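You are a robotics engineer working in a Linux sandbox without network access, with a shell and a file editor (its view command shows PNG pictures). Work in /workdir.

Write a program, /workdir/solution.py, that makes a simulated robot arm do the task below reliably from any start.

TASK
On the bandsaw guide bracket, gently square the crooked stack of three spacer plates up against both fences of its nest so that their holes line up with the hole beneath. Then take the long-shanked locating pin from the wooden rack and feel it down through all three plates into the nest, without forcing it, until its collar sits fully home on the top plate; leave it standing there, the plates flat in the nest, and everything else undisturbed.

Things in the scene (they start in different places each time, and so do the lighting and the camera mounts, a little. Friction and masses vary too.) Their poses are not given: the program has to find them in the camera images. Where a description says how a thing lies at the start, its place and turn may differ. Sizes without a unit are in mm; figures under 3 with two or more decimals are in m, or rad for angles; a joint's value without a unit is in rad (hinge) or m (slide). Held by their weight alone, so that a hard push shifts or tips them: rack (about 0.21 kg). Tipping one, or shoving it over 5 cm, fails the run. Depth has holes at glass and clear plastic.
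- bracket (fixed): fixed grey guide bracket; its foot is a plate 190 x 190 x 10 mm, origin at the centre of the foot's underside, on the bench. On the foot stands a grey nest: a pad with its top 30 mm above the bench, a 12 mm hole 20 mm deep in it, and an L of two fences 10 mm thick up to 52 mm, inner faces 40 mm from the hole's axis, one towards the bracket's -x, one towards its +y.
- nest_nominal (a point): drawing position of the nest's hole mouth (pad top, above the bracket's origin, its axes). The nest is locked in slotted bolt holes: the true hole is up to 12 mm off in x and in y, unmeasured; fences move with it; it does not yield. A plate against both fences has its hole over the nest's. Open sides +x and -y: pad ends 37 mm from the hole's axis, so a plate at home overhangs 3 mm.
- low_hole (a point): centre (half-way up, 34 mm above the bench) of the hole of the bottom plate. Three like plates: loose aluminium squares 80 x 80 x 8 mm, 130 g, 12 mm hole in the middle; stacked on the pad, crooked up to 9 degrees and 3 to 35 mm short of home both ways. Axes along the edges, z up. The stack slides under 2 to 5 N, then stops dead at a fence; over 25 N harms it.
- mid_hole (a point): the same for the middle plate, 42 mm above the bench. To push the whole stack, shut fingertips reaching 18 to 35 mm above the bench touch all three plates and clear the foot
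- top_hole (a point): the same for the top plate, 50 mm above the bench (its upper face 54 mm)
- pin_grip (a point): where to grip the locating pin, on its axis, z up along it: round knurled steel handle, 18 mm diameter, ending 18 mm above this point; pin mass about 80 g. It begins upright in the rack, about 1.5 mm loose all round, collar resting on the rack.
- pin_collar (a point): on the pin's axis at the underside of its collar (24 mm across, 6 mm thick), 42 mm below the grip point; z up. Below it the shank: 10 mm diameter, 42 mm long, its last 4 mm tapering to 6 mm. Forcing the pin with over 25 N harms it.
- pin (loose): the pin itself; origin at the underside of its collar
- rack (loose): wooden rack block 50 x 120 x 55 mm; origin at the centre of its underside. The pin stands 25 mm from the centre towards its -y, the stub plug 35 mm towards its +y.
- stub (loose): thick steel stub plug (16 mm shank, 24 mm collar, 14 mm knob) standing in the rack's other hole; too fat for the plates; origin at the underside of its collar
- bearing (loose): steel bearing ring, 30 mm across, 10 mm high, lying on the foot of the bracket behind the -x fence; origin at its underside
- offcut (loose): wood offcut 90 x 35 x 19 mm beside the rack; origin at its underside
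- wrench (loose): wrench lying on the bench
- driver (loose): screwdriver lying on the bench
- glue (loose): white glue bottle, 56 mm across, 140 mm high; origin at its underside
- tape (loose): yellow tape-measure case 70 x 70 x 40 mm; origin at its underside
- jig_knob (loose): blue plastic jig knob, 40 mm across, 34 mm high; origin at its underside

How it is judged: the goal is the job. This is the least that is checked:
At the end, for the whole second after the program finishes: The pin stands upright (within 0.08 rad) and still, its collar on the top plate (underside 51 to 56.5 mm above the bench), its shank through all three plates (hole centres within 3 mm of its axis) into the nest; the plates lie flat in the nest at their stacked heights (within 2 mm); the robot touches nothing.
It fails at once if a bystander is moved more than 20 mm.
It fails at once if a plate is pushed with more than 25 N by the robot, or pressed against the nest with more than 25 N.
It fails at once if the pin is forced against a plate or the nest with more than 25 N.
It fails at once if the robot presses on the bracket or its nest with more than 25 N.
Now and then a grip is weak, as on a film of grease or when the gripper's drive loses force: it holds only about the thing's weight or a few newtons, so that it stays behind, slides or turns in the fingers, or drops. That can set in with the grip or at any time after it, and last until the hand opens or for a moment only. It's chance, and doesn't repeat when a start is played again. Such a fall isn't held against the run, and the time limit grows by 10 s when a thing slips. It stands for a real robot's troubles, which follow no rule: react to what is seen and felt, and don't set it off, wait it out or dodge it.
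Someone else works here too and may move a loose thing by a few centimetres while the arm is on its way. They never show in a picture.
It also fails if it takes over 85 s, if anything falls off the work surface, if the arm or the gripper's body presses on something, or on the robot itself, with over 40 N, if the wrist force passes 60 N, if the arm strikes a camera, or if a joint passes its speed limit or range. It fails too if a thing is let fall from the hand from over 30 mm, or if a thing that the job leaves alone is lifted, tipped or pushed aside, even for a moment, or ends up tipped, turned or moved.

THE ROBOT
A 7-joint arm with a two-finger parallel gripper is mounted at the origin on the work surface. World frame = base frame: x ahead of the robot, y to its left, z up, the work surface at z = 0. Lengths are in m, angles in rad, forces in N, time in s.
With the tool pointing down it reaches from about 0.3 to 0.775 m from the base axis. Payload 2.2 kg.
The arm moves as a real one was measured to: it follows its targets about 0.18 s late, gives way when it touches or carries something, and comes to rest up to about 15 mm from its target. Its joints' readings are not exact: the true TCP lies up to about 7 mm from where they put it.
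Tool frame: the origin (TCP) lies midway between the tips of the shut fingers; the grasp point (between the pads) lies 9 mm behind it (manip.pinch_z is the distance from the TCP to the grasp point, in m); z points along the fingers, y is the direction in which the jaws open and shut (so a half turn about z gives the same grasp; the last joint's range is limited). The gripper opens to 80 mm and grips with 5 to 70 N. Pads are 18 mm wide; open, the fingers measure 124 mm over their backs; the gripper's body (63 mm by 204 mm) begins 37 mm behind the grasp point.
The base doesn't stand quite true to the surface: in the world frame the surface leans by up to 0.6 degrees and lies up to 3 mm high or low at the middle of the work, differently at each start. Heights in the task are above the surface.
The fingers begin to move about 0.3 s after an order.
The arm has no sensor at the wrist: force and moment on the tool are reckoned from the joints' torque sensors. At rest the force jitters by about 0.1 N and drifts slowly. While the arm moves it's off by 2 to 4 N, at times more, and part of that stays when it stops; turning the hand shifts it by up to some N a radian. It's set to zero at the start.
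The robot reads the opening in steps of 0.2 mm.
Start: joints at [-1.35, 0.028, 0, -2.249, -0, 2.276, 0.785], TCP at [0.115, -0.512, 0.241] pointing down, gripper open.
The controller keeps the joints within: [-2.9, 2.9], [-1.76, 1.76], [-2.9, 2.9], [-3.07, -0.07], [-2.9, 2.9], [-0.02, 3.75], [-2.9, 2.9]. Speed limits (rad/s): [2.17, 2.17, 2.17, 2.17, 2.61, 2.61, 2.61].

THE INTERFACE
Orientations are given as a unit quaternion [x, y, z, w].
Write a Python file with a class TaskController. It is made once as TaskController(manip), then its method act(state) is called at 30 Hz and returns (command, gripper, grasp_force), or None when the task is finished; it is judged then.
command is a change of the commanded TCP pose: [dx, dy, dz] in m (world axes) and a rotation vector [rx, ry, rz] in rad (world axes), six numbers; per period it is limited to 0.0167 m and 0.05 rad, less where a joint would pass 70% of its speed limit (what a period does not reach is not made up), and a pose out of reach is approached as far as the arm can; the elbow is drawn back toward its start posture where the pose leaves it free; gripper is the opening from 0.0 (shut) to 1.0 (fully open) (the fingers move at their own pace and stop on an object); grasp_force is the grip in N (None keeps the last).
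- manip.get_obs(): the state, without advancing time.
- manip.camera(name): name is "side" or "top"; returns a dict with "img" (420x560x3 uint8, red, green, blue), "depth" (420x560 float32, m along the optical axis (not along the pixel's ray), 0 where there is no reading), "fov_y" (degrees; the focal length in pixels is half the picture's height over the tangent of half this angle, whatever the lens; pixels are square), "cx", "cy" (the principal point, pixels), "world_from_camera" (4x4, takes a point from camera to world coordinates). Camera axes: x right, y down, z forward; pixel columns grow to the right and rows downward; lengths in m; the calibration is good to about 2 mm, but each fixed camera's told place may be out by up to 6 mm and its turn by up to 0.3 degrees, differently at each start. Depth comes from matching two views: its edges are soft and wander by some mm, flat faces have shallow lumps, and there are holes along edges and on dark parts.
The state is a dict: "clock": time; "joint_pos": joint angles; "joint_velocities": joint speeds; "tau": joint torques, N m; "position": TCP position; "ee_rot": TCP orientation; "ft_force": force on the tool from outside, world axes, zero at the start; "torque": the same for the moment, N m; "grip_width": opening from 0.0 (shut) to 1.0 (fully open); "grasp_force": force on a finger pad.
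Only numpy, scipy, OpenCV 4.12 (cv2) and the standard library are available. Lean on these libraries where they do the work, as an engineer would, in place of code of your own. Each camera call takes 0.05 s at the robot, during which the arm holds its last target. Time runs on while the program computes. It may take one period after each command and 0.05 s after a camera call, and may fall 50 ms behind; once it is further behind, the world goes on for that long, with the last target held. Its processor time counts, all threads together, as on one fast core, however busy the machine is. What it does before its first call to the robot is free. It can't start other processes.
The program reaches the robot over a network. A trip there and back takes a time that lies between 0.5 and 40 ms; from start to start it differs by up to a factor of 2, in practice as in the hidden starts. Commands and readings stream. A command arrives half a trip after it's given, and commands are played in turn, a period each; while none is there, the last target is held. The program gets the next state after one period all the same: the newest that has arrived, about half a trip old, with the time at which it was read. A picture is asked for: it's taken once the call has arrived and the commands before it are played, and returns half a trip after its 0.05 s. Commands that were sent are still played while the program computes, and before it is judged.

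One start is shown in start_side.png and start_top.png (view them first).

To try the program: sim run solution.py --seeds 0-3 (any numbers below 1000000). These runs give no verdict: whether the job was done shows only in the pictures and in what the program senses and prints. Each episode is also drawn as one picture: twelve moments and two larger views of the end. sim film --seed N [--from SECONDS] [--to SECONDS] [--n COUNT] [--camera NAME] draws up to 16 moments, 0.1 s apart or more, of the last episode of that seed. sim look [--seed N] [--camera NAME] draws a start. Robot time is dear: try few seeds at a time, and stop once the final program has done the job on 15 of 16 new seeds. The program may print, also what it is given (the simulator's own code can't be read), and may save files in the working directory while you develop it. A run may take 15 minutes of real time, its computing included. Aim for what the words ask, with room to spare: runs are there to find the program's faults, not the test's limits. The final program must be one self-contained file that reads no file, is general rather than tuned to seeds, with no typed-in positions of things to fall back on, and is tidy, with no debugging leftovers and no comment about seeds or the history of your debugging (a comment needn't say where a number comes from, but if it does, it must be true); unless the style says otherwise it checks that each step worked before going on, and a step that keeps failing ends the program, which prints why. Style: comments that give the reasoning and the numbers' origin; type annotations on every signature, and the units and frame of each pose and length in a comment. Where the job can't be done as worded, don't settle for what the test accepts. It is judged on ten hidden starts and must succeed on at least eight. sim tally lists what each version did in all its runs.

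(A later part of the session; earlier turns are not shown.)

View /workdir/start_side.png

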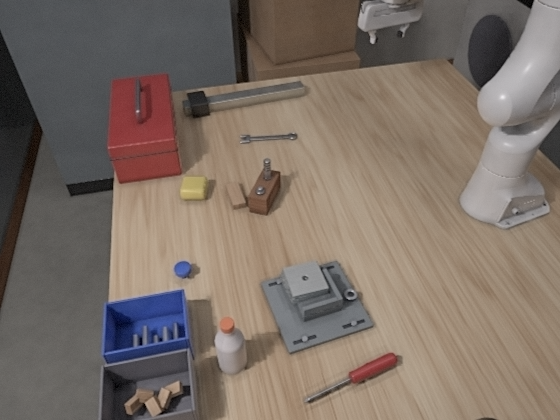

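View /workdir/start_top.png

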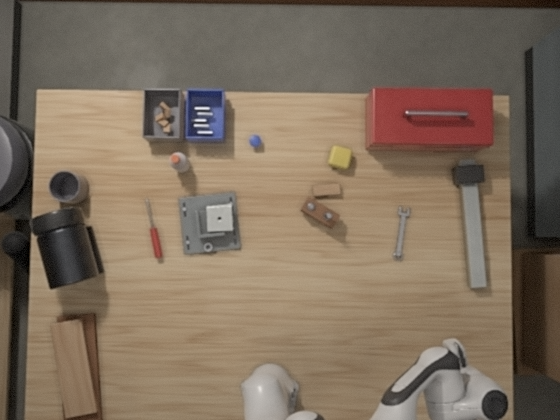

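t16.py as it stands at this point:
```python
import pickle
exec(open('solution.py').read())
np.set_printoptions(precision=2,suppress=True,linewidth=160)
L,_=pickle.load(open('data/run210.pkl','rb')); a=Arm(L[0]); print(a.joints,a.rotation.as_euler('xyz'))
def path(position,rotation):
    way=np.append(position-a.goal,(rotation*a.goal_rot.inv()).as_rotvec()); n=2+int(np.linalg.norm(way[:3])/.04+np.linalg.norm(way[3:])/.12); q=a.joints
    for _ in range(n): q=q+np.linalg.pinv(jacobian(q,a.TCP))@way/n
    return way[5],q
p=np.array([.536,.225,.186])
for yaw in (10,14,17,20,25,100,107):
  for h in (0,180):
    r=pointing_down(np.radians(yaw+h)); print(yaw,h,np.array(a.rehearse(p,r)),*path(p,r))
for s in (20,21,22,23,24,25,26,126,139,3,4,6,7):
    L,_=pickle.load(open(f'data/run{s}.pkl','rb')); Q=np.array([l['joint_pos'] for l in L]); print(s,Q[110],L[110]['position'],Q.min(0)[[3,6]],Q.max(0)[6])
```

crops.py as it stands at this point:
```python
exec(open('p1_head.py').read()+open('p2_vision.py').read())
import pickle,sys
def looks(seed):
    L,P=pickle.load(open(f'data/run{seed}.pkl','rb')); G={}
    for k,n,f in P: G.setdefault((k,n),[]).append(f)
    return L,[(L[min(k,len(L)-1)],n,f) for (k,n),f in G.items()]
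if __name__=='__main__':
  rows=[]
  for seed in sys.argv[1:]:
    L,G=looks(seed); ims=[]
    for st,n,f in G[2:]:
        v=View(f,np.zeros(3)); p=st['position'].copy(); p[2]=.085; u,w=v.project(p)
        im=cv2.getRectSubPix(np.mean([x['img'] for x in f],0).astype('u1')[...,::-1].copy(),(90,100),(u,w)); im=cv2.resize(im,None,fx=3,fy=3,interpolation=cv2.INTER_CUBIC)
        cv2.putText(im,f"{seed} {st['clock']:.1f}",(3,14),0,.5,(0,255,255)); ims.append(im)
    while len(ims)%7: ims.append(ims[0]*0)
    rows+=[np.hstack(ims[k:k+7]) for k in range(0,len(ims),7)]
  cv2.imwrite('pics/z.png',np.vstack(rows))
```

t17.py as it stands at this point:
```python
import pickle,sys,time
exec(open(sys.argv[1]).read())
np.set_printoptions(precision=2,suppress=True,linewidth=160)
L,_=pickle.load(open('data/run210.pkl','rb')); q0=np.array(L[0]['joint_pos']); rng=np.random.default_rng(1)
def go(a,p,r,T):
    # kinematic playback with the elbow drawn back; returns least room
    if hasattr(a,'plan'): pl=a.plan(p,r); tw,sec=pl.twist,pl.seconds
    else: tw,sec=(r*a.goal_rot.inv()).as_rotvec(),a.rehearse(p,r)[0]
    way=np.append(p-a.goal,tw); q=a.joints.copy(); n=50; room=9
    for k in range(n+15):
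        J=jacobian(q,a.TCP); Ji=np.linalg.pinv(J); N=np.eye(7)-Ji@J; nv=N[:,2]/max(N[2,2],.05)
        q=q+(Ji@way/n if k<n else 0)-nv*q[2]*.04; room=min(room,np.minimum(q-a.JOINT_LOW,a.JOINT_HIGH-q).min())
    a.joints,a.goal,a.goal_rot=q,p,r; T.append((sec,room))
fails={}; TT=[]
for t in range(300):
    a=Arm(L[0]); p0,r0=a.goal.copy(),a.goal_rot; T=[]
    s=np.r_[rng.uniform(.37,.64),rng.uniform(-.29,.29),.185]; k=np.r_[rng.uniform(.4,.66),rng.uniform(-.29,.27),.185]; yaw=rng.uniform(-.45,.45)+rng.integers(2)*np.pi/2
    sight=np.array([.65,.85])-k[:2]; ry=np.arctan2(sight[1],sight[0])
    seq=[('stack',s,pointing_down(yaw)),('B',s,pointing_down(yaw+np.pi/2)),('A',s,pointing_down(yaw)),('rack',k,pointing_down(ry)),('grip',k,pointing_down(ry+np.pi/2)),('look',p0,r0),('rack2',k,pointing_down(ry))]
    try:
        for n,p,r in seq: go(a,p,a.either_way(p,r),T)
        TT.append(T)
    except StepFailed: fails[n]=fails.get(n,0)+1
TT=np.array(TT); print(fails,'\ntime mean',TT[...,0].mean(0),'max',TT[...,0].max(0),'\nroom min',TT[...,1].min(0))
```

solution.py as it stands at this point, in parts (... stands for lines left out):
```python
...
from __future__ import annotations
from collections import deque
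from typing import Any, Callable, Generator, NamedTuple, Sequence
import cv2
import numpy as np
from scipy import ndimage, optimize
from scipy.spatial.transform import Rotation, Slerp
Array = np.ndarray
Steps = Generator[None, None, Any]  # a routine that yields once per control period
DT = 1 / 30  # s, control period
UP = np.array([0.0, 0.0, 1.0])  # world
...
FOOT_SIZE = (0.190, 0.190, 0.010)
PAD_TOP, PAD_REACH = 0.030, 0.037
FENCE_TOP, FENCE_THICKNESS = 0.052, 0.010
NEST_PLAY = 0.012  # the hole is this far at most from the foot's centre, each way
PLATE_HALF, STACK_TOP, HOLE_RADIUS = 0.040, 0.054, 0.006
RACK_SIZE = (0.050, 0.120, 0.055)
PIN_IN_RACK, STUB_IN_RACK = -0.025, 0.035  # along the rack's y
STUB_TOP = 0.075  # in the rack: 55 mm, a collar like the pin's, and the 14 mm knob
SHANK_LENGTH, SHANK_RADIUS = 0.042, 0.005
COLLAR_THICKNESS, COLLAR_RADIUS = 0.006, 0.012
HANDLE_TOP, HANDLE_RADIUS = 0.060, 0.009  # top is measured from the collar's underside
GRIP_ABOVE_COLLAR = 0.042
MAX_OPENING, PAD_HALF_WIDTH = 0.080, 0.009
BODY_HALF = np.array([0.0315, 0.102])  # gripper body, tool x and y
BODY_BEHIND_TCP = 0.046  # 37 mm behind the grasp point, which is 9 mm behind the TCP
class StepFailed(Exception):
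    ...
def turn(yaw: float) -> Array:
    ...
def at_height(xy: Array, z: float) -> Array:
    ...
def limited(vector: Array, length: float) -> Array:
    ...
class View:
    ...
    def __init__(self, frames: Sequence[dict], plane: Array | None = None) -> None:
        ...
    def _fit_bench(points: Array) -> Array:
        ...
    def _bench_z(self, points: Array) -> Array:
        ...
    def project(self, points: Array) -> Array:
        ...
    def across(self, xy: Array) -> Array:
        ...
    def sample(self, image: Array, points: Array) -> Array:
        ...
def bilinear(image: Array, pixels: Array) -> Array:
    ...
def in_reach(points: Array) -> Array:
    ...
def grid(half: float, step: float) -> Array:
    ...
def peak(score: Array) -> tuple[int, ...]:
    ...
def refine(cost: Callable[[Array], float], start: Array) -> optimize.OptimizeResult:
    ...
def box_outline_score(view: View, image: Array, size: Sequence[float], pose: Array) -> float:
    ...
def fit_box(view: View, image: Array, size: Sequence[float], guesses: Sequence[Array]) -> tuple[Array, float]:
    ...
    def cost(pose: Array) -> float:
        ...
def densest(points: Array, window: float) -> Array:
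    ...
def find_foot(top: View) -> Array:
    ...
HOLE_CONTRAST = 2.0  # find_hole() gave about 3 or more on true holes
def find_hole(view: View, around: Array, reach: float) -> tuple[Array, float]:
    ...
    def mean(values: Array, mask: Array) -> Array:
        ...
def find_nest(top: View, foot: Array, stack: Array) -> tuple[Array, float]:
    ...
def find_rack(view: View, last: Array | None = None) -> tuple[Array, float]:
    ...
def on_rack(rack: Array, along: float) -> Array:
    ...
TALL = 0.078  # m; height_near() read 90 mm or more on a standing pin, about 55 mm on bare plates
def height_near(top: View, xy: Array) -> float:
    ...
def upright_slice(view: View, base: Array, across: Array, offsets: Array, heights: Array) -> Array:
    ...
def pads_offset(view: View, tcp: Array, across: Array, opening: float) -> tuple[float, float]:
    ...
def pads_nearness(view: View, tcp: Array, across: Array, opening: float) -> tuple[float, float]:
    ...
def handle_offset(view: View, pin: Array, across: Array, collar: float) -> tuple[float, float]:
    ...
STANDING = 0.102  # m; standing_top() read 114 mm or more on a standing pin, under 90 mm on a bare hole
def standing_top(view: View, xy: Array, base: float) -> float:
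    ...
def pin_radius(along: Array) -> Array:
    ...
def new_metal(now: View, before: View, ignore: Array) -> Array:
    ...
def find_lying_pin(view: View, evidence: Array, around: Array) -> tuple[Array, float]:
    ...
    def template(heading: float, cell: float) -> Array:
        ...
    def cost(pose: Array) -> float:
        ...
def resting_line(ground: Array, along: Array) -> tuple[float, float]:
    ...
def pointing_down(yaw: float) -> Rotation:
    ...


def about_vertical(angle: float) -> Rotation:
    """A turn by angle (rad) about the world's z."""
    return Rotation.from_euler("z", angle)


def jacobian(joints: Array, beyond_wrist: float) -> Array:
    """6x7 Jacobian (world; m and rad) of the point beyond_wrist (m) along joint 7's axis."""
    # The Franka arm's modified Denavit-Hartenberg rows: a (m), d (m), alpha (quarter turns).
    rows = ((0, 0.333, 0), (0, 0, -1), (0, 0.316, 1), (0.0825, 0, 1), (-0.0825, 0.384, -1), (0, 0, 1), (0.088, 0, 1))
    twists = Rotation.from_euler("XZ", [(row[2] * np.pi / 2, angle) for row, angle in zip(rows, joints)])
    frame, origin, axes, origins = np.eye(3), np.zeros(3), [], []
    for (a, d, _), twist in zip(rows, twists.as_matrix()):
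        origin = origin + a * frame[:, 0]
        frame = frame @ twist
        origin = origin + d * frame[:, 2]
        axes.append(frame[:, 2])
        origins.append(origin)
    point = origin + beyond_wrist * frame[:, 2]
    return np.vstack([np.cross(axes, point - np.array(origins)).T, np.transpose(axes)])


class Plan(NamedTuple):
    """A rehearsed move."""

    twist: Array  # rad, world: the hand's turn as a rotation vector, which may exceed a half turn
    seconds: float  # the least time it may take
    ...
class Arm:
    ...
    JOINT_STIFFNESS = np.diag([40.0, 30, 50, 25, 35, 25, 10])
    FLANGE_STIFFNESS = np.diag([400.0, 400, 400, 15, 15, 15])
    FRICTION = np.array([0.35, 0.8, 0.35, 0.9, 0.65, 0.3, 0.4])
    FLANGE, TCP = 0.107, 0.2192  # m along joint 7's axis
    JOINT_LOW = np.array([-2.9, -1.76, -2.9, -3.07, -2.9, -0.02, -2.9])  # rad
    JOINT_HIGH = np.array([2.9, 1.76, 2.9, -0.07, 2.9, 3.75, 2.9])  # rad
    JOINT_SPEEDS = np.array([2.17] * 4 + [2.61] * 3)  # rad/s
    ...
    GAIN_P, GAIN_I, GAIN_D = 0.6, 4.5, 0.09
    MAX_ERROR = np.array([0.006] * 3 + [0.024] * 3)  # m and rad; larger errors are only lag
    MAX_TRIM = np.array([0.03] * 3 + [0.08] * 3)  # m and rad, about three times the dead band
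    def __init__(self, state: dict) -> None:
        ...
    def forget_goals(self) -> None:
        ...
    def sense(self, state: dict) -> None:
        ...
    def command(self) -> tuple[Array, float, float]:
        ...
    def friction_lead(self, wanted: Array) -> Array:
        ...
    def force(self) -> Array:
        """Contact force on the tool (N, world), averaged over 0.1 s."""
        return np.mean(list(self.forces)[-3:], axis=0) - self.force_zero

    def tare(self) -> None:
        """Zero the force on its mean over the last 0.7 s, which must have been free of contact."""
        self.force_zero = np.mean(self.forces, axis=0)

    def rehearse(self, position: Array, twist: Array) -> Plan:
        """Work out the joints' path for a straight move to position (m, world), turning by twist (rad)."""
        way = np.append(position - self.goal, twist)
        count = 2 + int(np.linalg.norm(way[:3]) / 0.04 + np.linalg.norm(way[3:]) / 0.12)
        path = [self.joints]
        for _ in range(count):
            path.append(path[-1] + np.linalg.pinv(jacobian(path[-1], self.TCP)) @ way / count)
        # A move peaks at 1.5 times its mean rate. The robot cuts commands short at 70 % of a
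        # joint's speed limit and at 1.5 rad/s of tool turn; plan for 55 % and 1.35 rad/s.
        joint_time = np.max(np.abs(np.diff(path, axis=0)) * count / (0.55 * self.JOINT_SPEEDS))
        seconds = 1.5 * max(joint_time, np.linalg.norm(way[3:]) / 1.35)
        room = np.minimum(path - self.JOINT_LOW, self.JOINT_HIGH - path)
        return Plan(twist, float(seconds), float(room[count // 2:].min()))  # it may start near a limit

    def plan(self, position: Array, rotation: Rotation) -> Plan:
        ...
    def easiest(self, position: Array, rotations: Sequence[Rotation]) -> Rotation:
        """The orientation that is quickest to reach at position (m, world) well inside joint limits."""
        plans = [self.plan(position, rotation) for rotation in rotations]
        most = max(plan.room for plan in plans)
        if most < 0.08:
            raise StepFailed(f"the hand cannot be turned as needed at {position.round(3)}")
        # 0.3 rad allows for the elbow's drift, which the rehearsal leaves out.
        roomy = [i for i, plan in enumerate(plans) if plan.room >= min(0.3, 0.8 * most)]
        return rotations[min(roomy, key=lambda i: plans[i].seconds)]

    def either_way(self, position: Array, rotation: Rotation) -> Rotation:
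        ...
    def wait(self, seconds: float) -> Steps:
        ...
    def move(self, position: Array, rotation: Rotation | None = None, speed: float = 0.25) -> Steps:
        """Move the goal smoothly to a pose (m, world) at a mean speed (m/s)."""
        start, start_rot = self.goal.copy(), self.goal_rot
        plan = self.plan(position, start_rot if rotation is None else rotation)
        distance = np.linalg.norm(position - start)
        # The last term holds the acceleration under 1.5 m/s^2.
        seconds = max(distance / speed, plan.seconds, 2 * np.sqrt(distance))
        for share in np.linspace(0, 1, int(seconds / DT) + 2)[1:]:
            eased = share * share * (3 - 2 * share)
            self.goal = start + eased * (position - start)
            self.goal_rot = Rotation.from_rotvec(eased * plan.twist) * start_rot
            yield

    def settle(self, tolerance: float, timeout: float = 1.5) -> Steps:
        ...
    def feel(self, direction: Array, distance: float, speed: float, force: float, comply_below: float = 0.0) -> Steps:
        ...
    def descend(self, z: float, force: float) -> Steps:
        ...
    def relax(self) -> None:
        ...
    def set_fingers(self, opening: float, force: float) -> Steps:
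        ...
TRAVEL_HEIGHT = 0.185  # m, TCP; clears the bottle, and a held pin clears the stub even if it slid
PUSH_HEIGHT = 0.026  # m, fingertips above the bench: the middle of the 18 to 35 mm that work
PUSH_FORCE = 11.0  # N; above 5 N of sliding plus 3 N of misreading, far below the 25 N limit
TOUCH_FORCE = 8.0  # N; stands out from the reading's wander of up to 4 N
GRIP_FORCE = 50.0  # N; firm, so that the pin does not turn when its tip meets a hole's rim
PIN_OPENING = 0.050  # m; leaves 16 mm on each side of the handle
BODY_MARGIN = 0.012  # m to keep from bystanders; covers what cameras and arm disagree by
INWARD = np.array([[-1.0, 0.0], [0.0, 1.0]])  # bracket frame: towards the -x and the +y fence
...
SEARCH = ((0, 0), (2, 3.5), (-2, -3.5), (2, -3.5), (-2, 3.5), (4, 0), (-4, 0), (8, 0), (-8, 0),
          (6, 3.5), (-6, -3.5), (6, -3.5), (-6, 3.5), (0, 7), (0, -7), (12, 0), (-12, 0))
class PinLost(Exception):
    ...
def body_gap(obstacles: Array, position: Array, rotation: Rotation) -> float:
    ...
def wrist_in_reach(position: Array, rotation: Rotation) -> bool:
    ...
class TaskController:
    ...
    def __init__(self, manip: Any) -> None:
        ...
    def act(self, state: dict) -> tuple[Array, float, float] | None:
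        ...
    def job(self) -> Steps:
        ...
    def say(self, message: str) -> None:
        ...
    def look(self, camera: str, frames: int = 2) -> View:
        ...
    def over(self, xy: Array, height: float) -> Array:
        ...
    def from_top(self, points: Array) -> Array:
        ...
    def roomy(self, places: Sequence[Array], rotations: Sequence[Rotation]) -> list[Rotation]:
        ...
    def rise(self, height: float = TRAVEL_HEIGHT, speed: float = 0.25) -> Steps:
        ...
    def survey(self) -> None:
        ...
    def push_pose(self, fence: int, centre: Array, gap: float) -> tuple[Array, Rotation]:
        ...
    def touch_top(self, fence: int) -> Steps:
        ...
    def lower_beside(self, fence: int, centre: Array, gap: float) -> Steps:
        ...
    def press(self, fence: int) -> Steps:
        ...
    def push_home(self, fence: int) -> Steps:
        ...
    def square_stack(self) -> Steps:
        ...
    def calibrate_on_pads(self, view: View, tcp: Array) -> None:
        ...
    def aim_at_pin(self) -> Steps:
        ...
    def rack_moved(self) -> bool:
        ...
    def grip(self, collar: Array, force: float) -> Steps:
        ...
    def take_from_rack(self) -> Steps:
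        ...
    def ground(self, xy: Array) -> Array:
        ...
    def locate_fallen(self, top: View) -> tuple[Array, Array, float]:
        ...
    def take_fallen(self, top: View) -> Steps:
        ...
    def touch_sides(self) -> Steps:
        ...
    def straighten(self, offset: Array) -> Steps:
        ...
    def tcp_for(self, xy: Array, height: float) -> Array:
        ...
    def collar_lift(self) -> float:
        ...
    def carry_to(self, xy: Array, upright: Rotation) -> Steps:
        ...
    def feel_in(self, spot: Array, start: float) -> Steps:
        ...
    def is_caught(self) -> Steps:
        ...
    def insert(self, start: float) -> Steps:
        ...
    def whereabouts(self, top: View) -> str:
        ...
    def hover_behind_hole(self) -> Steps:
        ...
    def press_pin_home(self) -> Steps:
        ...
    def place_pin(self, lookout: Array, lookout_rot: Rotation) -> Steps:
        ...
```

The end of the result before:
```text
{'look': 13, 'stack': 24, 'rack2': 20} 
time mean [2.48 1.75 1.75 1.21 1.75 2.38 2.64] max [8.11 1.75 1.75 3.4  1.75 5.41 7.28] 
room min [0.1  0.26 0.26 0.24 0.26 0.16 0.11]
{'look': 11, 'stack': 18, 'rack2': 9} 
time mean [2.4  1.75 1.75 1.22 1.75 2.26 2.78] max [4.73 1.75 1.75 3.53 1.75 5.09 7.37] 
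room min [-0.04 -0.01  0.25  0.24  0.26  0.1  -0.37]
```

```bash
cd /workdir && cat > t18.py <<'P'
import pickle
exec(open('solution.py').read())
np.set_printoptions(precision=2,suppress=True,linewidth=160)
for s in (20,21,23,25,139,126):
    L,_=pickle.load(open(f'data/run{s}.pkl','rb')); Q=np.array([l['joint_pos'] for l in L]); P=np.array([l['position'] for l in L]); R=Rotation.from_quat([l['ee_rot'] for l in L]); out=[]
    for k in (0,.3,.6,1,1.5,2.5):
        q=Q[0].copy(); E=[]
        for i in range(0,len(L)-3,3):
            J=jacobian(q,Arm.TCP); Ji=np.linalg.pinv(J); dx=np.r_[P[i+3]-P[i],(R[i+3]*R[i].inv()).as_rotvec()]
            q=q+Ji@dx+k*.1*(np.eye(7)-Ji@J)@(Q[0]-q); E.append(q[2]-Q[i+3,2])
        out.append(np.sqrt(np.mean(np.square(E))))
    print(s,np.array(out),Q[::120,2])
P
python3 t18.py
grep -h "nest at" -r /tmp/bash_jobs.*/*/stdout 2>/dev/null | sed 's/.*nest at \[//; s/\].*turned/ /; s/deg.*//' | sort -u | python3 -c "
import sys,numpy as np
A=np.array([[float(x) for x in l.split()] for l in sys.stdin if len(l.split())==3]); print(len(A),A.min(0),A.max(0),np.hypot(A[:,0],A[:,1]).min()); print(A[np.argsort(-np.arctan2(A[:,1],A[:,0]))[:8]])"
```

```text
20 [1.63 1.24 0.98 1.06 1.09 1.13] [ 0.    0.15  0.04  0.02  0.13  0.05  0.09  0.3   0.17  0.04 -0.19  0.3   0.14 -0.22 -0.07 -0.03 -0.02]
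21 [0.62 0.38 0.39 0.39 0.4  0.4 ] [ 0.    0.41  0.08  0.02  0.21  0.05 -0.1  -0.13 -0.05 -0.02  0.1   0.04]
23 [1.24 0.58 0.67 0.69 0.69 0.7 ] [ 0.    0.42  0.08  0.02  0.19  0.05 -0.14 -0.05 -0.05  0.01  0.11  0.04]
25 [0.25 0.4  0.41 0.41 0.42 0.42] [ 0.    0.29  0.06  0.02 -0.15 -0.04 -0.13 -0.14  0.1   0.1   0.08  0.03]
139 [0.68 0.43 0.43 0.43 0.43 0.43] [ 0.    0.42  0.07  0.02  0.22  0.06 -0.19 -0.06 -0.11  0.02  0.14  0.05  0.  ]
126 [1.03 0.55 0.56 0.65 0.65 0.66] [ 0.    0.53  0.11  0.02  0.02  0.08  0.03  0.09  0.04 -0.09 -0.03  0.12  0.04]
Traceback (most recent call last):
  File "<string>", line 3, in <module>
    A=np.array([[float(x) for x in l.split()] for l in sys.stdin if len(l.split())==3]); print(len(A),A.min(0),A.max(0),np.hypot(A[:,0],A[:,1]).min()); print(A[np.argsort(-np.arctan2(A[:,1],A[:,0]))[:8]])
                                                                                                      ~~~~~^^^
ValueError: zero-size array to reduction operation minimum which has no identity
```

```bash
cd /workdir && sed -i 's/@(Q\[0\]-q)/[:,2]*(-q[2])/; s/for k in (0,.3,.6,1,1.5,2.5)/for k in (.3,.6,1,1.5,2,3,5)/' t18.py && python3 t18.py; python3 - <<'P'
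import os; os.chdir('/workdir')
exec(open('crops.py').read().split("if __name__")[0])
A=np.array([find_foot(View(looks(s)[1][0][2])) for s in range(300,348)]); print(A.min(0),A.max(0),np.hypot(A[:,0],A[:,1]).min(),np.arctan2(A[:,1],A[:,0]).max())
P
```

```text
20 [0.24 0.08 0.03 0.07 0.1  0.13 0.16] [ 0.    0.15  0.04  0.02  0.13  0.05  0.09  0.3   0.17  0.04 -0.19  0.3   0.14 -0.22 -0.07 -0.03 -0.02]
21 [0.17 0.07 0.02 0.05 0.07 0.1  0.12] [ 0.    0.41  0.08  0.02  0.21  0.05 -0.1  -0.13 -0.05 -0.02  0.1   0.04]
23 [0.16 0.06 0.02 0.05 0.07 0.09 0.12] [ 0.    0.42  0.08  0.02  0.19  0.05 -0.14 -0.05 -0.05  0.01  0.11  0.04]
25 [0.14 0.07 0.02 0.04 0.06 0.08 0.1 ] [ 0.    0.29  0.06  0.02 -0.15 -0.04 -0.13 -0.14  0.1   0.1   0.08  0.03]
139 [0.17 0.06 0.02 0.05 0.07 0.1  0.12] [ 0.    0.42  0.07  0.02  0.22  0.06 -0.19 -0.06 -0.11  0.02  0.14  0.05  0.  ]
126 [0.17 0.06 0.02 0.05 0.07 0.1  0.12] [ 0.    0.53  0.11  0.02  0.02  0.08  0.03  0.09  0.04 -0.09 -0.03  0.12  0.04]
[ 0.4044635  -0.27270408 -0.38354236] [0.66302541 0.27956095 0.38269223] 0.41242282909880335 0.48447454601161855
```

```bash
cd /workdir && python3 - <<'P'
def rep(f,a,b):
    s=open(f).read(); assert s.count(a)==1,(f,a); open(f,'w').write(s.replace(a,b))
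f='p3_arm.py'
rep(f,'''        count = 2 + int(np.linalg.norm(way[:3]) / 0.04 + np.linalg.norm(way[3:]) / 0.12)
        path = [self.joints]
        for _ in range(count):
            path.append(path[-1] + np.linalg.pinv(jacobian(path[-1], self.TCP)) @ way / count)
        # A move peaks at 1.5 times its mean rate. The robot cuts commands short at 70 % of a
        # joint's speed limit and at 1.5 rad/s of tool turn; plan for 55 % and 1.35 rad/s.
        joint_time = np.max(np.abs(np.diff(path, axis=0)) * count / (0.55 * self.JOINT_SPEEDS))
        seconds = 1.5 * max(joint_time, np.linalg.norm(way[3:]) / 1.35)
''','''        # A move peaks at 1.5 times its mean rate. The robot cuts commands short at 1.5 rad/s of
        # tool turn and at 70 % of a joint's speed limit; plan for 1.35 rad/s and 55 %.
        turn_time = 1.5 * np.linalg.norm(twist) / 1.35
        count = 2 + int(max(np.linalg.norm(way[:3]) / 0.28, turn_time) / 0.1)  # steps of about 0.1 s
        path = [self.joints]
        for _ in range(count):
            # The controller draws joint 3 back to zero at 1/s (fitted to logs), leaving the TCP be.
            elbow = -0.1 * path[-1][2] * np.eye(7)[2]
            at_tcp = jacobian(path[-1], self.TCP)
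            path.append(path[-1] + elbow + np.linalg.pinv(at_tcp) @ (way / count - at_tcp @ elbow))
        joint_time = 1.5 * np.max(np.abs(np.diff(path, axis=0)) * count / (0.55 * self.JOINT_SPEEDS))
        seconds = max(joint_time, turn_time)
''')
rep(f,"# 0.3 rad allows for the elbow's drift, which the rehearsal leaves out.","# 0.3 rad allows for the elbow's drift after the move and for the loop's lead.")
s=open('t17.py').read()
s=s.replace("N=np.eye(7)-Ji@J; nv=N[:,2]/max(N[2,2],.05)","N=np.eye(7)-Ji@J; nv=N[:,2]").replace("nv*q[2]*.04","nv*q[2]*dt").replace("n=50; room=9","n=50; room=9; dt=max(sec,np.linalg.norm(way[:3])/.28,.5)/n").replace("range(n+15)","range(n+int(min(2/dt,40)))")
s=s.replace("s=np.r_[rng.uniform(.37,.64),rng.uniform(-.29,.29),.185]; k=np.r_[rng.uniform(.4,.66),rng.uniform(-.29,.27),.185];","s=pt(); k=pt();").replace("fails={}","def pt():\n    while 1:\n        p=np.r_[rng.uniform(.37,.68),rng.uniform(-.3,.3),.185]\n        if np.arctan2(p[1],p[0])<.58: return p\nfails={}")
open('t17.py','w').write(s)
P
cat p1_head.py p2_vision.py p3_arm.py p4_task.py | grep -v DBG > solution.py
python3 t17.py sol_v21.py & python3 t17.py solution.py > o2.txt; wait; cat o2.txt
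```

```text
{'look': 18, 'rack2': 33, 'stack': 15, 'rack': 1} 
time mean [2.56 1.75 1.75 1.28 1.75 2.57 2.89] max [7.21 1.75 1.75 3.42 1.75 5.82 8.95] 
room min [0.1  0.3  0.3  0.2  0.24 0.16 0.1 ]
{'look': 19, 'rack2': 25, 'stack': 11} 
time mean [2.36 1.75 1.75 1.34 1.75 2.34 2.55] max [4.89 1.75 1.75 3.65 1.75 5.82 6.76] 
room min [ 0.09  0.12  0.3   0.24  0.24  0.12 -0.02]
```

```bash
cd /workdir && sed 's/except StepFailed: fails\[n\]/except StepFailed:\n        print(n,a.goal,p,a.joints,[(round(x.twist[2],2),round(x.seconds,1),round(x.room,2)) for x in (a.plan(p,r),a.plan(p,r*Rotation.from_euler("z",np.pi)))]); fails[n]/; s/range(300)/range(80)/; s/linewidth=160/linewidth=160,legacy="1.25"/' t17.py > t19.py; python3 t19.py solution.py
```

```text
look [0.41 0.27 0.18] [ 0.12 -0.51  0.24] [ 0.62  0.03 -0.01 -2.44 -0.    2.46  1.79] [(-0.97, 3.3, -0.04), (2.18, 5.0, -0.03)]
rack2 [ 0.12 -0.51  0.24] [0.45 0.2  0.18] [-1.18 -0.02 -0.21 -2.33 -0.01  2.32  0.75] [(2.62, 3.0, 0.0), (5.76, 6.4, -0.23)]
look [0.42 0.19 0.18] [ 0.12 -0.51  0.24] [ 0.46 -0.07 -0.01 -2.56  0.    2.49 -1.55] [(-4.15, 4.6, 0.05), (-1.01, 2.7, 0.03)]
rack2 [ 0.12 -0.51  0.24] [0.45 0.16 0.18] [-1.19 -0.02 -0.2  -2.33 -0.01  2.31  0.75] [(2.63, 2.9, 0.03), (-0.51, 3.4, -0.07)]
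stack [ 0.12 -0.51  0.24] [0.39 0.2  0.18] [-1.35  0.03  0.   -2.25 -0.    2.28  0.79] [(2.76, 3.1, 0.02), (-0.39, 3.2, 0.03)]
rack2 [ 0.12 -0.51  0.24] [0.4  0.14 0.18] [-1.19 -0.   -0.19 -2.3  -0.    2.3   0.75] [(2.58, 2.9, -0.0), (-0.56, 2.9, 0.01)]
look [0.38 0.2  0.18] [ 0.12 -0.51  0.24] [ 0.52 -0.16 -0.03 -2.65 -0.    2.5  -1.46] [(-4.1, 4.6, 0.01), (-0.95, 2.8, -0.0)]
rack2 [ 0.12 -0.51  0.24] [0.48 0.15 0.18] [-1.21 -0.02 -0.2  -2.34  0.    2.32 -2.41] [(-0.46, 3.5, 0.07), (-3.6, 8.5, -0.03)]
rack2 [ 0.12 -0.51  0.24] [0.51 0.2  0.18] [-1.2  -0.02 -0.21 -2.34 -0.01  2.32  0.74] [(2.71, 3.0, 0.06), (-0.43, 3.5, -0.23)]
rack2 [ 0.12 -0.51  0.24] [0.46 0.19 0.18] [-1.19 -0.02 -0.2  -2.32  0.    2.31 -2.4 ] [(-0.5, 3.7, 0.05), (-3.64, 9.2, -0.13)]
look [0.39 0.11 0.18] [ 0.12 -0.51  0.24] [ 0.39 -0.24 -0.09 -2.75 -0.02  2.51 -1.69] [(-4.15, 4.6, 0.07), (-1.01, 2.4, 0.06)]
{'look': 4, 'rack2': 6, 'stack': 1} 
time mean [2.35 1.75 1.75 1.28 1.75 2.12 2.4 ] max [4.42 1.75 1.75 3.42 1.75 4.64 6.21] 
room min [0.1  0.32 0.32 0.33 0.31 0.13 0.1 ]
```

```bash
cd /workdir && python3 - <<'P'
def rep(f,a,b):
    s=open(f).read(); assert s.count(a)==1,(f,a); open(f,'w').write(s.replace(a,b))
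f='p3_arm.py'
rep(f,'''def jacobian(''','''def route(start: Array, end: Array, shares: Array) -> Array:
    """Points (m, world) at shares (0 to 1) of the way from start to end, swinging round the base.

    A long straight move would cut inside the arm's reach. Over 0.1 m the bow is 3 mm at most.
    """
    first, last = (np.array([np.hypot(x, y), np.arctan2(y, x), z]) for x, y, z in (start, end))
    radius, bearing, z = (first + np.outer(shares, last - first)).T
    return np.column_stack([radius * np.cos(bearing), radius * np.sin(bearing), z])


def jacobian(''')
rep(f,'''for a straight move to position''','''for a move to position''')
rep(f,'''        way = np.append(position - self.goal, twist)
''','')
rep(f,'''        count = 2 + int(max(np.linalg.norm(way[:3]) / 0.28, turn_time) / 0.1)  # steps of about 0.1 s
        path = [self.joints]
        for _ in range(count):
''','''        count = 2 + int(max(np.linalg.norm(position - self.goal) / 0.25, turn_time) / 0.1)  # about 0.1 s each
        steps = np.diff(route(self.goal, position, np.linspace(0, 1, count + 1)), axis=0)
        path = [self.joints]
        for step in steps:
''')
rep(f,'''            path.append(path[-1] + elbow + np.linalg.pinv(at_tcp) @ (way / count - at_tcp @ elbow))
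''','''            path.append(path[-1] + elbow + np.linalg.pinv(at_tcp) @ (np.append(step, twist / count) - at_tcp @ elbow))
''')
rep(f,'''        seconds = max(joint_time, turn_time)
        room = np.minimum(path - self.JOINT_LOW, self.JOINT_HIGH - path)
        return Plan(twist, float(seconds), float(room[count // 2:].min()))  # it may start near a limit
''','''        room = np.minimum(path - self.JOINT_LOW, self.JOINT_HIGH - path)[count // 2:]  # it may start near a limit
        return Plan(twist, np.linalg.norm(steps, axis=1).sum(), max(joint_time, turn_time), room.min())
''')
rep(f,'''    seconds: float  # the least''','''    length: float  # m, along the TCP's route
    seconds: float  # the least''')
rep(f,'''        distance = np.linalg.norm(position - start)
        # The last term holds the acceleration under 1.5 m/s^2.
        seconds = max(distance / speed, plan.seconds, 2 * np.sqrt(distance))
        for share in np.linspace(0, 1, int(seconds / DT) + 2)[1:]:
            eased = share * share * (3 - 2 * share)
            self.goal = start + eased * (position - start)
            self.goal_rot = Rotation.from_rotvec(eased * plan.twist) * start_rot
            yield
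''','''        # The last term holds the acceleration along the route under 1.5 m/s^2.
        seconds = max(plan.length / speed, plan.seconds, 2 * np.sqrt(plan.length))
        elapsed = np.linspace(0, 1, int(seconds / DT) + 2)[1:]
        shares = elapsed**2 * (3 - 2 * elapsed)
        for share, point in zip(shares, route(start, position, shares)):
            self.goal, self.goal_rot = point, Rotation.from_rotvec(share * plan.twist) * start_rot
            yield
''')
s=open('t17.py').read()
s=s.replace("dt=max(sec,np.linalg.norm(way[:3])/.28,.5)/n","sec=max(sec,pl.length/.28,.5); dt=sec/n; S=np.diff(route(a.goal,p,np.linspace(0,1,n+1)),axis=0)").replace("Ji@way/n if","Ji@np.r_[S[k],tw/n] if")
open('t17.py','w').write(s)
P
cat p1_head.py p2_vision.py p3_arm.py p4_task.py | grep -v DBG > solution.py; awk 'length>120{print FNR}' solution.py
python3 t17.py solution.py; grep -n "def rehearse" -A62 solution.py
```

```text
{} 
time mean [2.64 1.75 1.75 1.39 1.75 2.66 2.68] max [4.   1.75 1.75 3.65 1.75 3.98 3.98] 
room min [0.25 0.28 0.3  0.25 0.25 0.26 0.2 ]
601:    def rehearse(self, position: Array, twist: Array) -> Plan:
602-        """Work out the joints' path for a move to position (m, world), turning by twist (rad)."""
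603-        # A move peaks at 1.5 times its mean rate. The robot cuts commands short at 1.5 rad/s of
604-        # tool turn and at 70 % of a joint's speed limit; plan for 1.35 rad/s and 55 %.
605-        turn_time = 1.5 * np.linalg.norm(twist) / 1.35
606-        count = 2 + int(max(np.linalg.norm(position - self.goal) / 0.25, turn_time) / 0.1)  # about 0.1 s each
607-        steps = np.diff(route(self.goal, position, np.linspace(0, 1, count + 1)), axis=0)
608-        path = [self.joints]
609-        for step in steps:
610-            # The controller draws joint 3 back to zero at 1/s (fitted to logs), leaving the TCP be.
611-            elbow = -0.1 * path[-1][2] * np.eye(7)[2]
612-            at_tcp = jacobian(path[-1], self.TCP)
613-            path.append(path[-1] + elbow + np.linalg.pinv(at_tcp) @ (np.append(step, twist / count) - at_tcp @ elbow))
614-        joint_time = 1.5 * np.max(np.abs(np.diff(path, axis=0)) * count / (0.55 * self.JOINT_SPEEDS))
615-        room = np.minimum(path - self.JOINT_LOW, self.JOINT_HIGH - path)[count // 2:]  # it may start near a limit
616-        return Plan(twist, np.linalg.norm(steps, axis=1).sum(), max(joint_time, turn_time), room.min())
617-
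618-    def plan(self, position: Array, rotation: Rotation) -> Plan:
619-        """The move to a pose (m, world), turning the short way round if the joints allow it."""
620-        twist = (rotation * self.goal_rot.inv()).as_rotvec()
621-        short, angle = self.rehearse(position, twist), np.linalg.norm(twist)
622-        # A swing of the base winds joint 7 up too, so the short way may pass its limit. The long
623-        # way is safe only about an axis near the vertical, where the fingers keep pointing down.
624-        if short.room > 0 or abs(twist[2]) < max(0.9 * angle, 0.5):
625-            return short
626-        return max(short, self.rehearse(position, twist * (1 - 2 * np.pi / angle)), key=lambda plan: plan.room)
627-
628-    def easiest(self, position: Array, rotations: Sequence[Rotation]) -> Rotation:
629-        """The orientation that is quickest to reach at position (m, world) well inside joint limits."""
630-        plans = [self.plan(position, rotation) for rotation in rotations]
631-        most = max(plan.room for plan in plans)
632-        if most < 0.08:
633-            raise StepFailed(f"the hand cannot be turned as needed at {position.round(3)}")
634-        # 0.3 rad allows for the elbow's drift after the move and for the loop's lead.
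635-        roomy = [i for i, plan in enumerate(plans) if plan.room >= min(0.3, 0.8 * most)]
636-        return rotations[min(roomy, key=lambda i: plans[i].seconds)]
637-
638-    def either_way(self, position: Array, rotation: Rotation) -> Rotation:
639-        """The easier of an orientation and its half turn about the fingers, which grips alike."""
640-        return self.easiest(position, [rotation, rotation * Rotation.from_euler("z", np.pi)])
641-
642-    def wait(self, seconds: float) -> Steps:
643-        """Hold the goal."""
644-        for _ in range(round(seconds / DT)):
645-            yield
646-
647-    def move(self, position: Array, rotation: Rotation | None = None, speed: float = 0.25) -> Steps:
648-        """Move the goal smoothly to a pose (m, world) at a mean speed (m/s)."""
649-        start, start_rot = self.goal.copy(), self.goal_rot
650-        plan = self.plan(position, start_rot if rotation is None else rotation)
651-        # The last term holds the acceleration along the route under 1.5 m/s^2.
652-        seconds = max(plan.length / speed, plan.seconds, 2 * np.sqrt(plan.length))
653-        elapsed = np.linspace(0, 1, int(seconds / DT) + 2)[1:]
654-        shares = elapsed**2 * (3 - 2 * elapsed)
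655-        for share, point in zip(shares, route(start, position, shares)):
656-            self.goal, self.goal_rot = point, Rotation.from_rotvec(share * plan.twist) * start_rot
657-            yield
658-
659-    def settle(self, tolerance: float, timeout: float = 1.5) -> Steps:
660-        """Wait until the TCP has stayed within tolerance (m) of the goal for 0.1 s."""
661-        calm = 0
662-        for _ in range(round(timeout / DT)):
663-            # An angle counts by how far it would move the tip of a held pin, 0.075 m away.
```

```bash
cd /workdir && cat > t20.py <<'P'
import pickle,io,contextlib
exec(open('solution.py').read())
out=[]
for s in [210,126,133,139]+list(range(300,348)):
    L,P=pickle.load(open(f'data/run{s}.pkl','rb')); it=iter(P)
    class M:
        def camera(m,n): return next(it)[2]
    c=TaskController(M()); c.arm=Arm(L[0])
    with contextlib.redirect_stdout(io.StringIO()): c.survey()
    pin=on_rack(c.rack,PIN_IN_RACK)+c.side_shift+c.rack_shift; ob=c.obstacles[:-9]; ob=ob[ob[:,2]>.085]
    r=route(at_height(pin,0),at_height(c.hole,0),np.linspace(0,1,40))
    first=route(c.arm.goal,at_height(c.stack,.185),np.linspace(0,1,40))
    out.append((np.linalg.norm(ob[:,None,:2]-r[:,:2],axis=-1).min(),min(body_gap(c.obstacles,p,pointing_down(y)) for p in first[12::3] for y in(0,.8,1.6,2.4)),s))
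out=np.array(out); np.set_printoptions(precision=3,suppress=True); print(out[np.argsort(out[:,0])[:5]]); print(out[np.argsort(out[:,1])[:5]])
P
python3 t20.py; sim run solution.py --seeds 409,500-503 | grep -v "printed:" | sed 's/(forces smoothed.*limit)//'; sim tally | tail -1
```

```text
[[  0.065  -0.014 302.   ]
 [  0.111   0.083 133.   ]
 [  0.134  -0.028 210.   ]
 [  0.135  -0.022 324.   ]
 [  0.136   0.091 326.   ]]
[[  0.26   -0.029 322.   ]
 [  0.152  -0.029 320.   ]
 [  0.134  -0.028 210.   ]
 [  0.289  -0.028 323.   ]
 [  0.228  -0.027 335.   ]]
seed 409: ran (53.63 s, 0.17 s of it while the program computed)
  peaks : {'wrist_N': 9.39, 'joint_speed': 0.54}
      0.0 s  nest at [0.53  0.229], turned 17 deg; stack [23. 23.] mm short
     30.5 s  stack squared; hole felt at [0.5425 0.2277]
     52.2 s  done: the pin is home
seed 500: ran (46.34 s, 0.16 s of it while the program computed)
  peaks : {'wrist_N': 9.79, 'joint_speed': 0.51}
      0.0 s  nest at [ 0.522 -0.088], turned -4 deg; stack [21. 33.] mm short
     26.9 s  stack squared; hole felt at [ 0.5268 -0.0957]
     44.9 s  done: the pin is home
seed 501: ran (46.05 s, 0.16 s of it while the program computed)
  peaks : {'wrist_N': 9.44, 'joint_speed': 0.51}
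      0.0 s  nest at [0.484 0.072], turned 3 deg; stack [22. 23.] mm short
     26.5 s  stack squared; hole felt at [0.4983 0.0708]
     44.6 s  done: the pin is home
seed 502: ran (49.75 s, 0.17 s of it while the program computed)
  peaks : {'wrist_N': 9.81, 'joint_speed': 0.51}
      0.0 s  nest at [ 0.564 -0.198], turned -2 deg; stack [12. 34.] mm short
     26.7 s  stack squared; hole felt at [ 0.5697 -0.206 ]
     48.3 s  done: the pin is home
seed 503: ran (48.8 s, 0.16 s of it while the program computed)
  peaks : {'wrist_N': 10.09, 'joint_speed': 0.52}
      0.0 s  nest at [ 0.475 -0.254], turned 0 deg; stack [15. 22.] mm short
     26.2 s  stack squared; hole felt at [ 0.485  -0.2576]
     47.3 s  done: the pin is home
seed 409 drawn, picture: /workdir/pics/film_174_409.png
seed 500 drawn, picture: /workdir/pics/film_174_500.png
seed 501 drawn, picture: /workdir/pics/film_174_501.png
seed 502 drawn, picture: /workdir/pics/film_174_502.png
seed 503 drawn, picture: /workdir/pics/film_174_503.png
5 run
version 22, solution.py as it stands: 5 runs, on seeds 409,500-503; peak wrist force 10 N, highest fall 0 mm, largest shift of a thing to be left alone 1 mm
```

```bash
cd /workdir && cat > t21.py <<'P'
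import pickle,io,contextlib
exec(open('solution.py').read()); np.set_printoptions(precision=3,suppress=True)
for s in [210,322,320,323,335,302,324]:
    L,P=pickle.load(open(f'data/run{s}.pkl','rb')); it=iter(P)
    class M:
        def camera(m,n): return next(it)[2]
    c=TaskController(M()); c.arm=Arm(L[0])
    with contextlib.redirect_stdout(io.StringIO()): c.survey()
    first=route(c.arm.goal,at_height(c.stack,.185),np.linspace(0,1,40))
    g=[min(body_gap(c.obstacles,p,pointing_down(y)) for y in(0,.8,1.6,2.4)) for p in first]
    hi=c.obstacles[(c.obstacles[:,2]>.2)&(c.obstacles[:,0]>0)&(np.abs(c.obstacles[:,1])<.65)&(np.hypot(*c.obstacles[:,:2].T)>.25)]
    print(s,c.stack,np.array(g[::3]),hi.min(0),hi.max(0))
P
python3 t21.py
```

```text
210 [ 0.411 -0.277] [-0.017 -0.021 -0.025 -0.03  -0.028 -0.028 -0.014  0.015  0.039  0.066
  0.093  0.119  0.146  0.172] [ 0.005 -0.643  0.203] [ 0.214 -0.297  0.305]
322 [ 0.555 -0.25 ] [-0.018 -0.027 -0.03  -0.031 -0.029 -0.006  0.032  0.071  0.111  0.152
  0.192  0.205  0.179  0.161] [ 0.004 -0.644  0.204] [ 0.211 -0.307  0.313]
320 [ 0.506 -0.255] [-0.014 -0.019 -0.023 -0.026 -0.029 -0.012  0.014  0.051  0.087  0.123
  0.16   0.196  0.22   0.203] [ 0.003 -0.65   0.2  ] [ 0.212 -0.37   0.302]
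323 [ 0.571 -0.19 ] [-0.014 -0.016 -0.023 -0.023 -0.028  0.006  0.049  0.093  0.137  0.18
  0.221  0.199  0.186  0.182] [ 0.006 -0.614  0.201] [ 0.214 -0.275  0.302]
335 [ 0.494 -0.175] [-0.021 -0.023 -0.028 -0.03  -0.027 -0.002  0.036  0.077  0.114  0.151
  0.187  0.224  0.238  0.215] [ 0.    -0.647  0.201] [ 0.218 -0.319  0.309]
302 [ 0.614 -0.145] [-0.002 -0.008 -0.012 -0.016 -0.014  0.03   0.078  0.123  0.168  0.215
  0.192  0.175  0.171  0.182] [ 0.001 -0.64   0.2  ] [ 0.214 -0.361  0.291]
324 [ 0.629 -0.256] [-0.007 -0.012 -0.016 -0.021 -0.022  0.014  0.056  0.099  0.143  0.187
  0.19   0.159  0.137  0.12 ] [ 0.001 -0.645  0.203] [ 0.21  -0.279  0.296]
```

```bash
cd /workdir && sim run solution.py --seeds 504-509 | grep -v "printed:" | sed 's/(forces smoothed.*limit)//'; sim tally | tail -1
```

```text
seed 504: ran (48.47 s, 0.16 s of it while the program computed)
  peaks : {'wrist_N': 11.18, 'joint_speed': 0.52}
      0.0 s  nest at [ 0.493 -0.192], turned 10 deg; stack [22. 24.] mm short
     27.2 s  stack squared; hole felt at [ 0.495  -0.2019]
     47.0 s  done: the pin is home
seed 505: ran (50.33 s, 0.17 s of it while the program computed)
  peaks : {'wrist_N': 9.76, 'joint_speed': 0.49}
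      0.0 s  nest at [ 0.517 -0.171], turned 23 deg; stack [16. 21.] mm short
     26.8 s  stack squared; hole felt at [ 0.5226 -0.1832]
     48.9 s  done: the pin is home
seed 506: ran (48.45 s, 0.17 s of it while the program computed)
  peaks : {'wrist_N': 10.86, 'joint_speed': 0.48}
      0.0 s  nest at [0.577 0.042], turned -8 deg; stack [19. 16.] mm short
     27.0 s  stack squared; hole felt at [0.5822 0.0366]
     47.0 s  done: the pin is home
seed 507: ran (49.14 s, 0.17 s of it while the program computed)
  peaks : {'wrist_N': 11.7, 'joint_speed': 0.5}
      0.0 s  nest at [0.573 0.056], turned -0 deg; stack [20. 25.] mm short
     27.1 s  stack squared; hole felt at [0.5798 0.0529]
     47.7 s  done: the pin is home
seed 508: ran (48.27 s, 0.15 s of it while the program computed)
  peaks : {'wrist_N': 10.49, 'joint_speed': 0.51}
      0.0 s  nest at [ 0.508 -0.155], turned -16 deg; stack [12. 34.] mm short
     25.8 s  stack squared; hole felt at [ 0.5135 -0.1682]
     46.8 s  done: the pin is home
seed 509: ran (48.19 s, 0.17 s of it while the program computed)
  peaks : {'wrist_N': 9.81, 'joint_speed': 0.51}
      0.0 s  nest at [ 0.629 -0.13 ], turned 6 deg; stack [32. 12.] mm short
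     27.2 s  stack squared; hole felt at [ 0.64   -0.1374]
     46.8 s  done: the pin is home
seed 504 drawn, picture: /workdir/pics/film_180_504.png
seed 505 drawn, picture: /workdir/pics/film_180_505.png
seed 506 drawn, picture: /workdir/pics/film_180_506.png
seed 507 drawn, picture: /workdir/pics/film_180_507.png
seed 508 drawn, picture: /workdir/pics/film_180_508.png
seed 509 drawn, picture: /workdir/pics/film_180_509.png
6 run
version 22, solution.py as it stands: 11 runs, on seeds 409,500-509; peak wrist force 12 N, highest fall 0 mm, largest shift of a thing to be left alone 1 mm
```

```bash
cd /workdir && sim run solution.py --seeds 510-515 | grep -v "printed:" | sed 's/(forces smoothed.*limit)//'; sim tally | tail -1
python3 - <<'P'
import cv2,glob,numpy as np,re
ims=[]
for s in range(500,516):
    f=sorted(glob.glob(f'/workdir/pics/film_*_{s}.png'))[-1]; im=cv2.imread(f)[675:,600:][90:390,170:470].copy()
    cv2.putText(im,str(s),(4,16),0,.6,(0,255,255),2); ims.append(cv2.resize(im,None,fx=1.3,fy=1.3,interpolation=cv2.INTER_CUBIC))
cv2.imwrite('/workdir/pics/z.png',np.vstack([np.hstack(ims[k:k+4]) for k in range(0,16,4)]))
P
```

View /workdir/pics/z.png

```text
seed 510: ran (48.9 s, 0.17 s of it while the program computed)
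  peaks : {'wrist_N': 10.53, 'joint_speed': 0.51}
      0.0 s  nest at [0.411 0.095], turned -4 deg; stack [22. 36.] mm short
     28.0 s  stack squared; hole felt at [0.4194 0.0832]
     47.4 s  done: the pin is home
seed 511: ran (50.02 s, 0.18 s of it while the program computed)
  peaks : {'wrist_N': 10.52, 'joint_speed': 0.55}
      0.0 s  nest at [0.542 0.189], turned 18 deg; stack [20. 16.] mm short
     28.1 s  stack squared; hole felt at [0.5487 0.1945]
     48.6 s  done: the pin is home
seed 512: ran (50.43 s, 0.17 s of it while the program computed)
  peaks : {'wrist_N': 11.48, 'joint_speed': 0.49}
      0.0 s  nest at [0.612 0.276], turned -13 deg; stack [33. 15.] mm short
     28.4 s  stack squared; hole felt at [0.6247 0.274 ]
     49.0 s  done: the pin is home
seed 513: ran (49.58 s, 0.16 s of it while the program computed)
  peaks : {'wrist_N': 10.09, 'joint_speed': 0.49}
      0.0 s  nest at [ 0.419 -0.161], turned -5 deg; stack [33. 16.] mm short
     28.1 s  stack squared; hole felt at [ 0.4221 -0.1686]
     48.1 s  done: the pin is home
seed 514: ran (49.68 s, 0.16 s of it while the program computed)
  peaks : {'wrist_N': 10.54, 'joint_speed': 0.49}
      0.0 s  nest at [0.63  0.256], turned -5 deg; stack [18. 24.] mm short
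     27.7 s  stack squared; hole felt at [0.634  0.2499]
     48.2 s  done: the pin is home
seed 515: ran (48.18 s, 0.16 s of it while the program computed)
  peaks : {'wrist_N': 11.14, 'joint_speed': 0.51}
      0.0 s  nest at [ 0.587 -0.087], turned 20 deg; stack [25. 15.] mm short
     27.8 s  stack squared; hole felt at [ 0.5851 -0.0968]
     46.7 s  done: the pin is home
seed 510 drawn, picture: /workdir/pics/film_186_510.png
seed 511 drawn, picture: /workdir/pics/film_186_511.png
seed 512 drawn, picture: /workdir/pics/film_186_512.png
seed 513 drawn, picture: /workdir/pics/film_186_513.png
seed 514 drawn, picture: /workdir/pics/film_186_514.png
seed 515 drawn, picture: /workdir/pics/film_186_515.png
6 run
version 22, solution.py as it stands: 17 runs, on seeds 409,500-515; peak wrist force 12 N, highest fall 0 mm, largest shift of a thing to be left alone 2 mm
```

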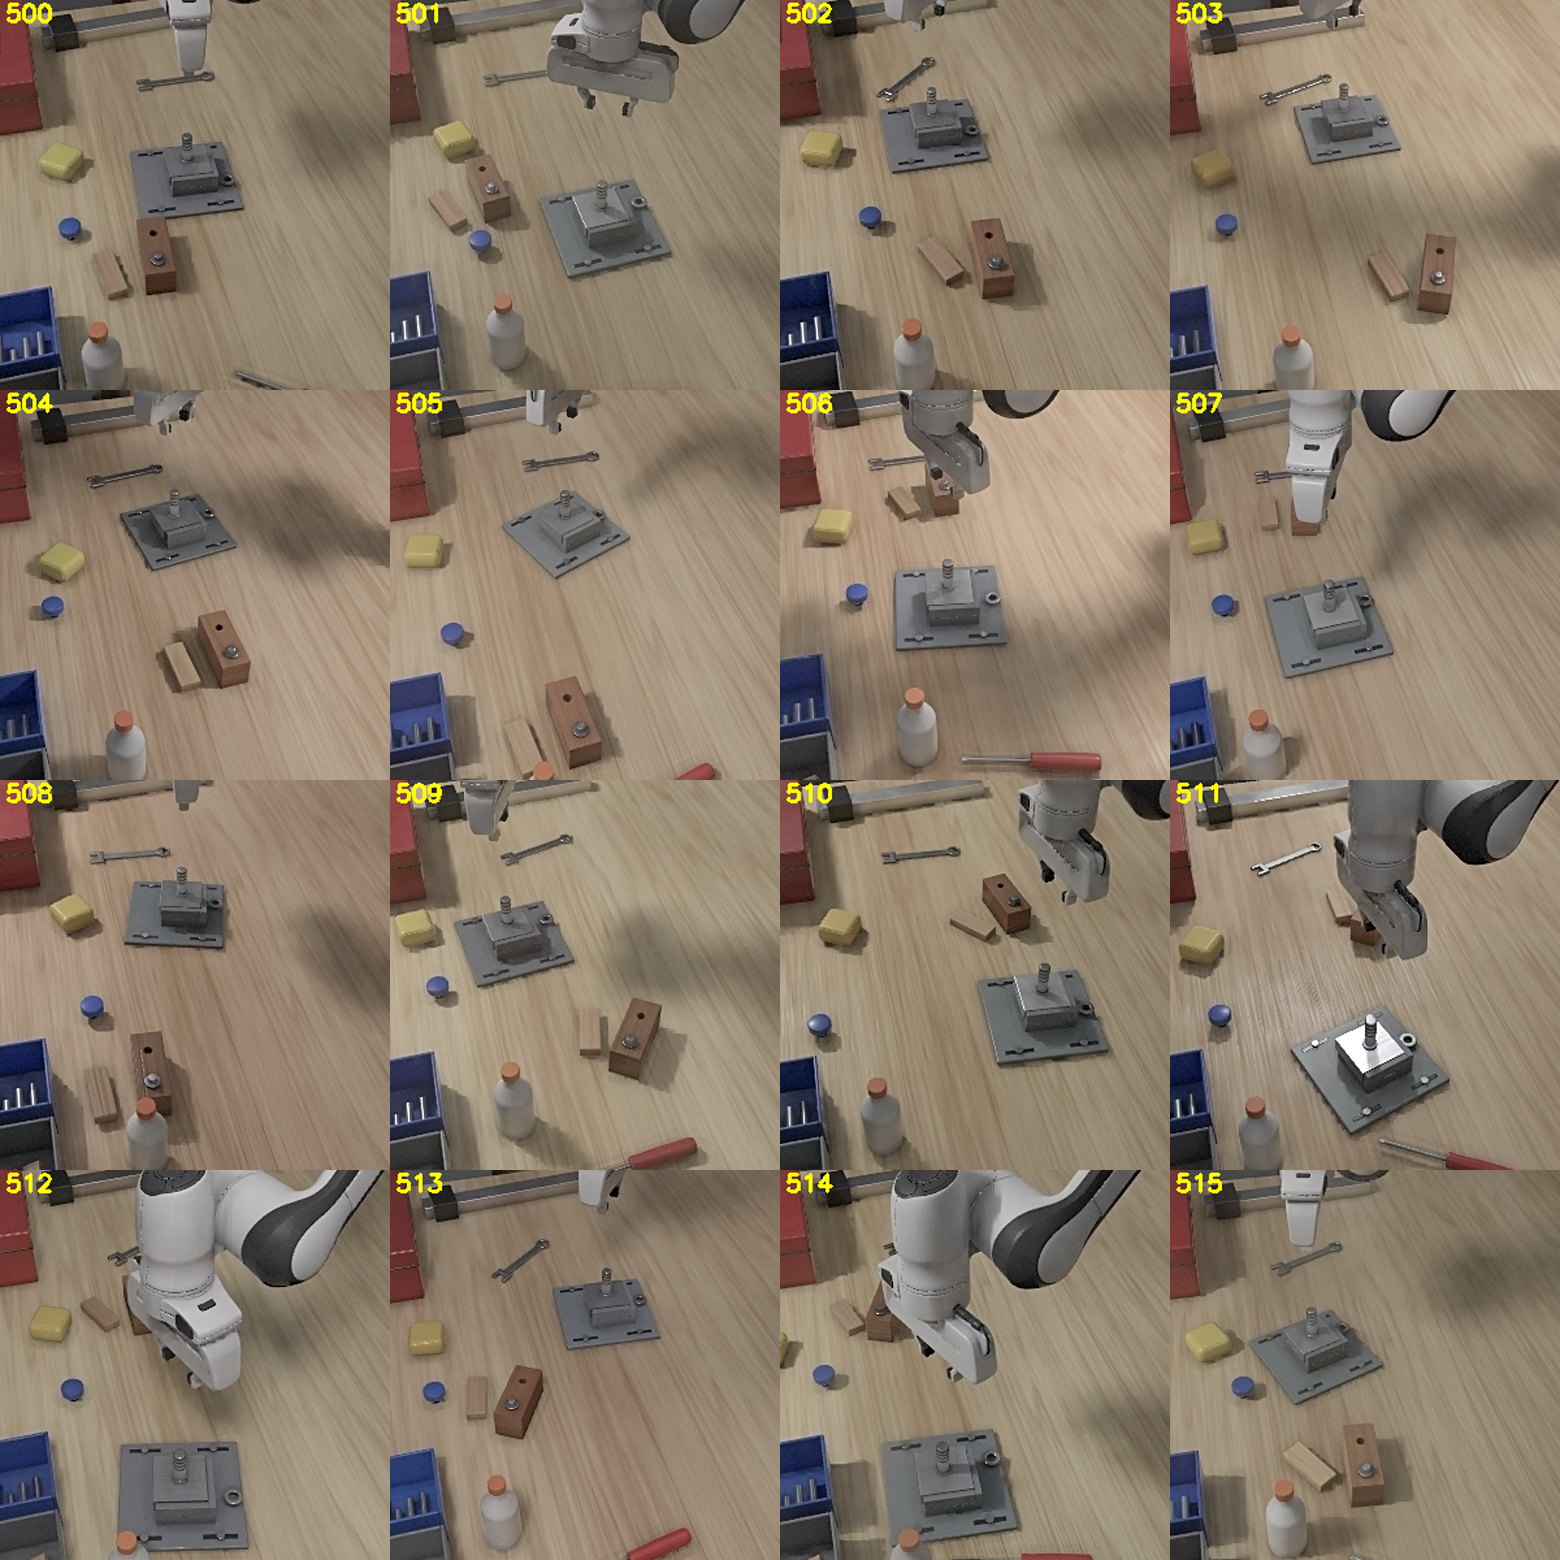

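```bash
cd /workdir && python3 -m py_compile solution.py && grep -n -i -E "seed|debug|DBG|open\(|pickle" solution.py; grep -n -E "^(import|from) " solution.py; wc -l solution.py; sim tally | tail -5
```

```text
22:from __future__ import annotations
24:from collections import deque
25:from typing import Any, Callable, Generator, NamedTuple, Sequence
27:import cv2
28:import numpy as np
29:from scipy import ndimage, optimize
30:from scipy.spatial.transform import Rotation, Slerp
1336 solution.py
version 18, solution.py: 12 runs, on seeds 200-211; peak wrist force 12 N, highest fall 0 mm, largest shift of a thing to be left alone 4 mm
version 19, dev.py: 1 runs, on seeds 210; peak wrist force 10 N, highest fall 0 mm, largest shift of a thing to be left alone 0 mm
version 20, dev.py: 48 runs, on seeds 300-347; peak wrist force 0 N, highest fall 0 mm, largest shift of a thing to be left alone 0 mm
version 21, solution.py: 11 runs, on seeds 210,400-409; peak wrist force 11 N, highest fall 0 mm, largest shift of a thing to be left alone 2 mm
version 22, solution.py as it stands: 17 runs, on seeds 409,500-515; peak wrist force 12 N, highest fall 0 mm, largest shift of a thing to be left alone 2 mm
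```

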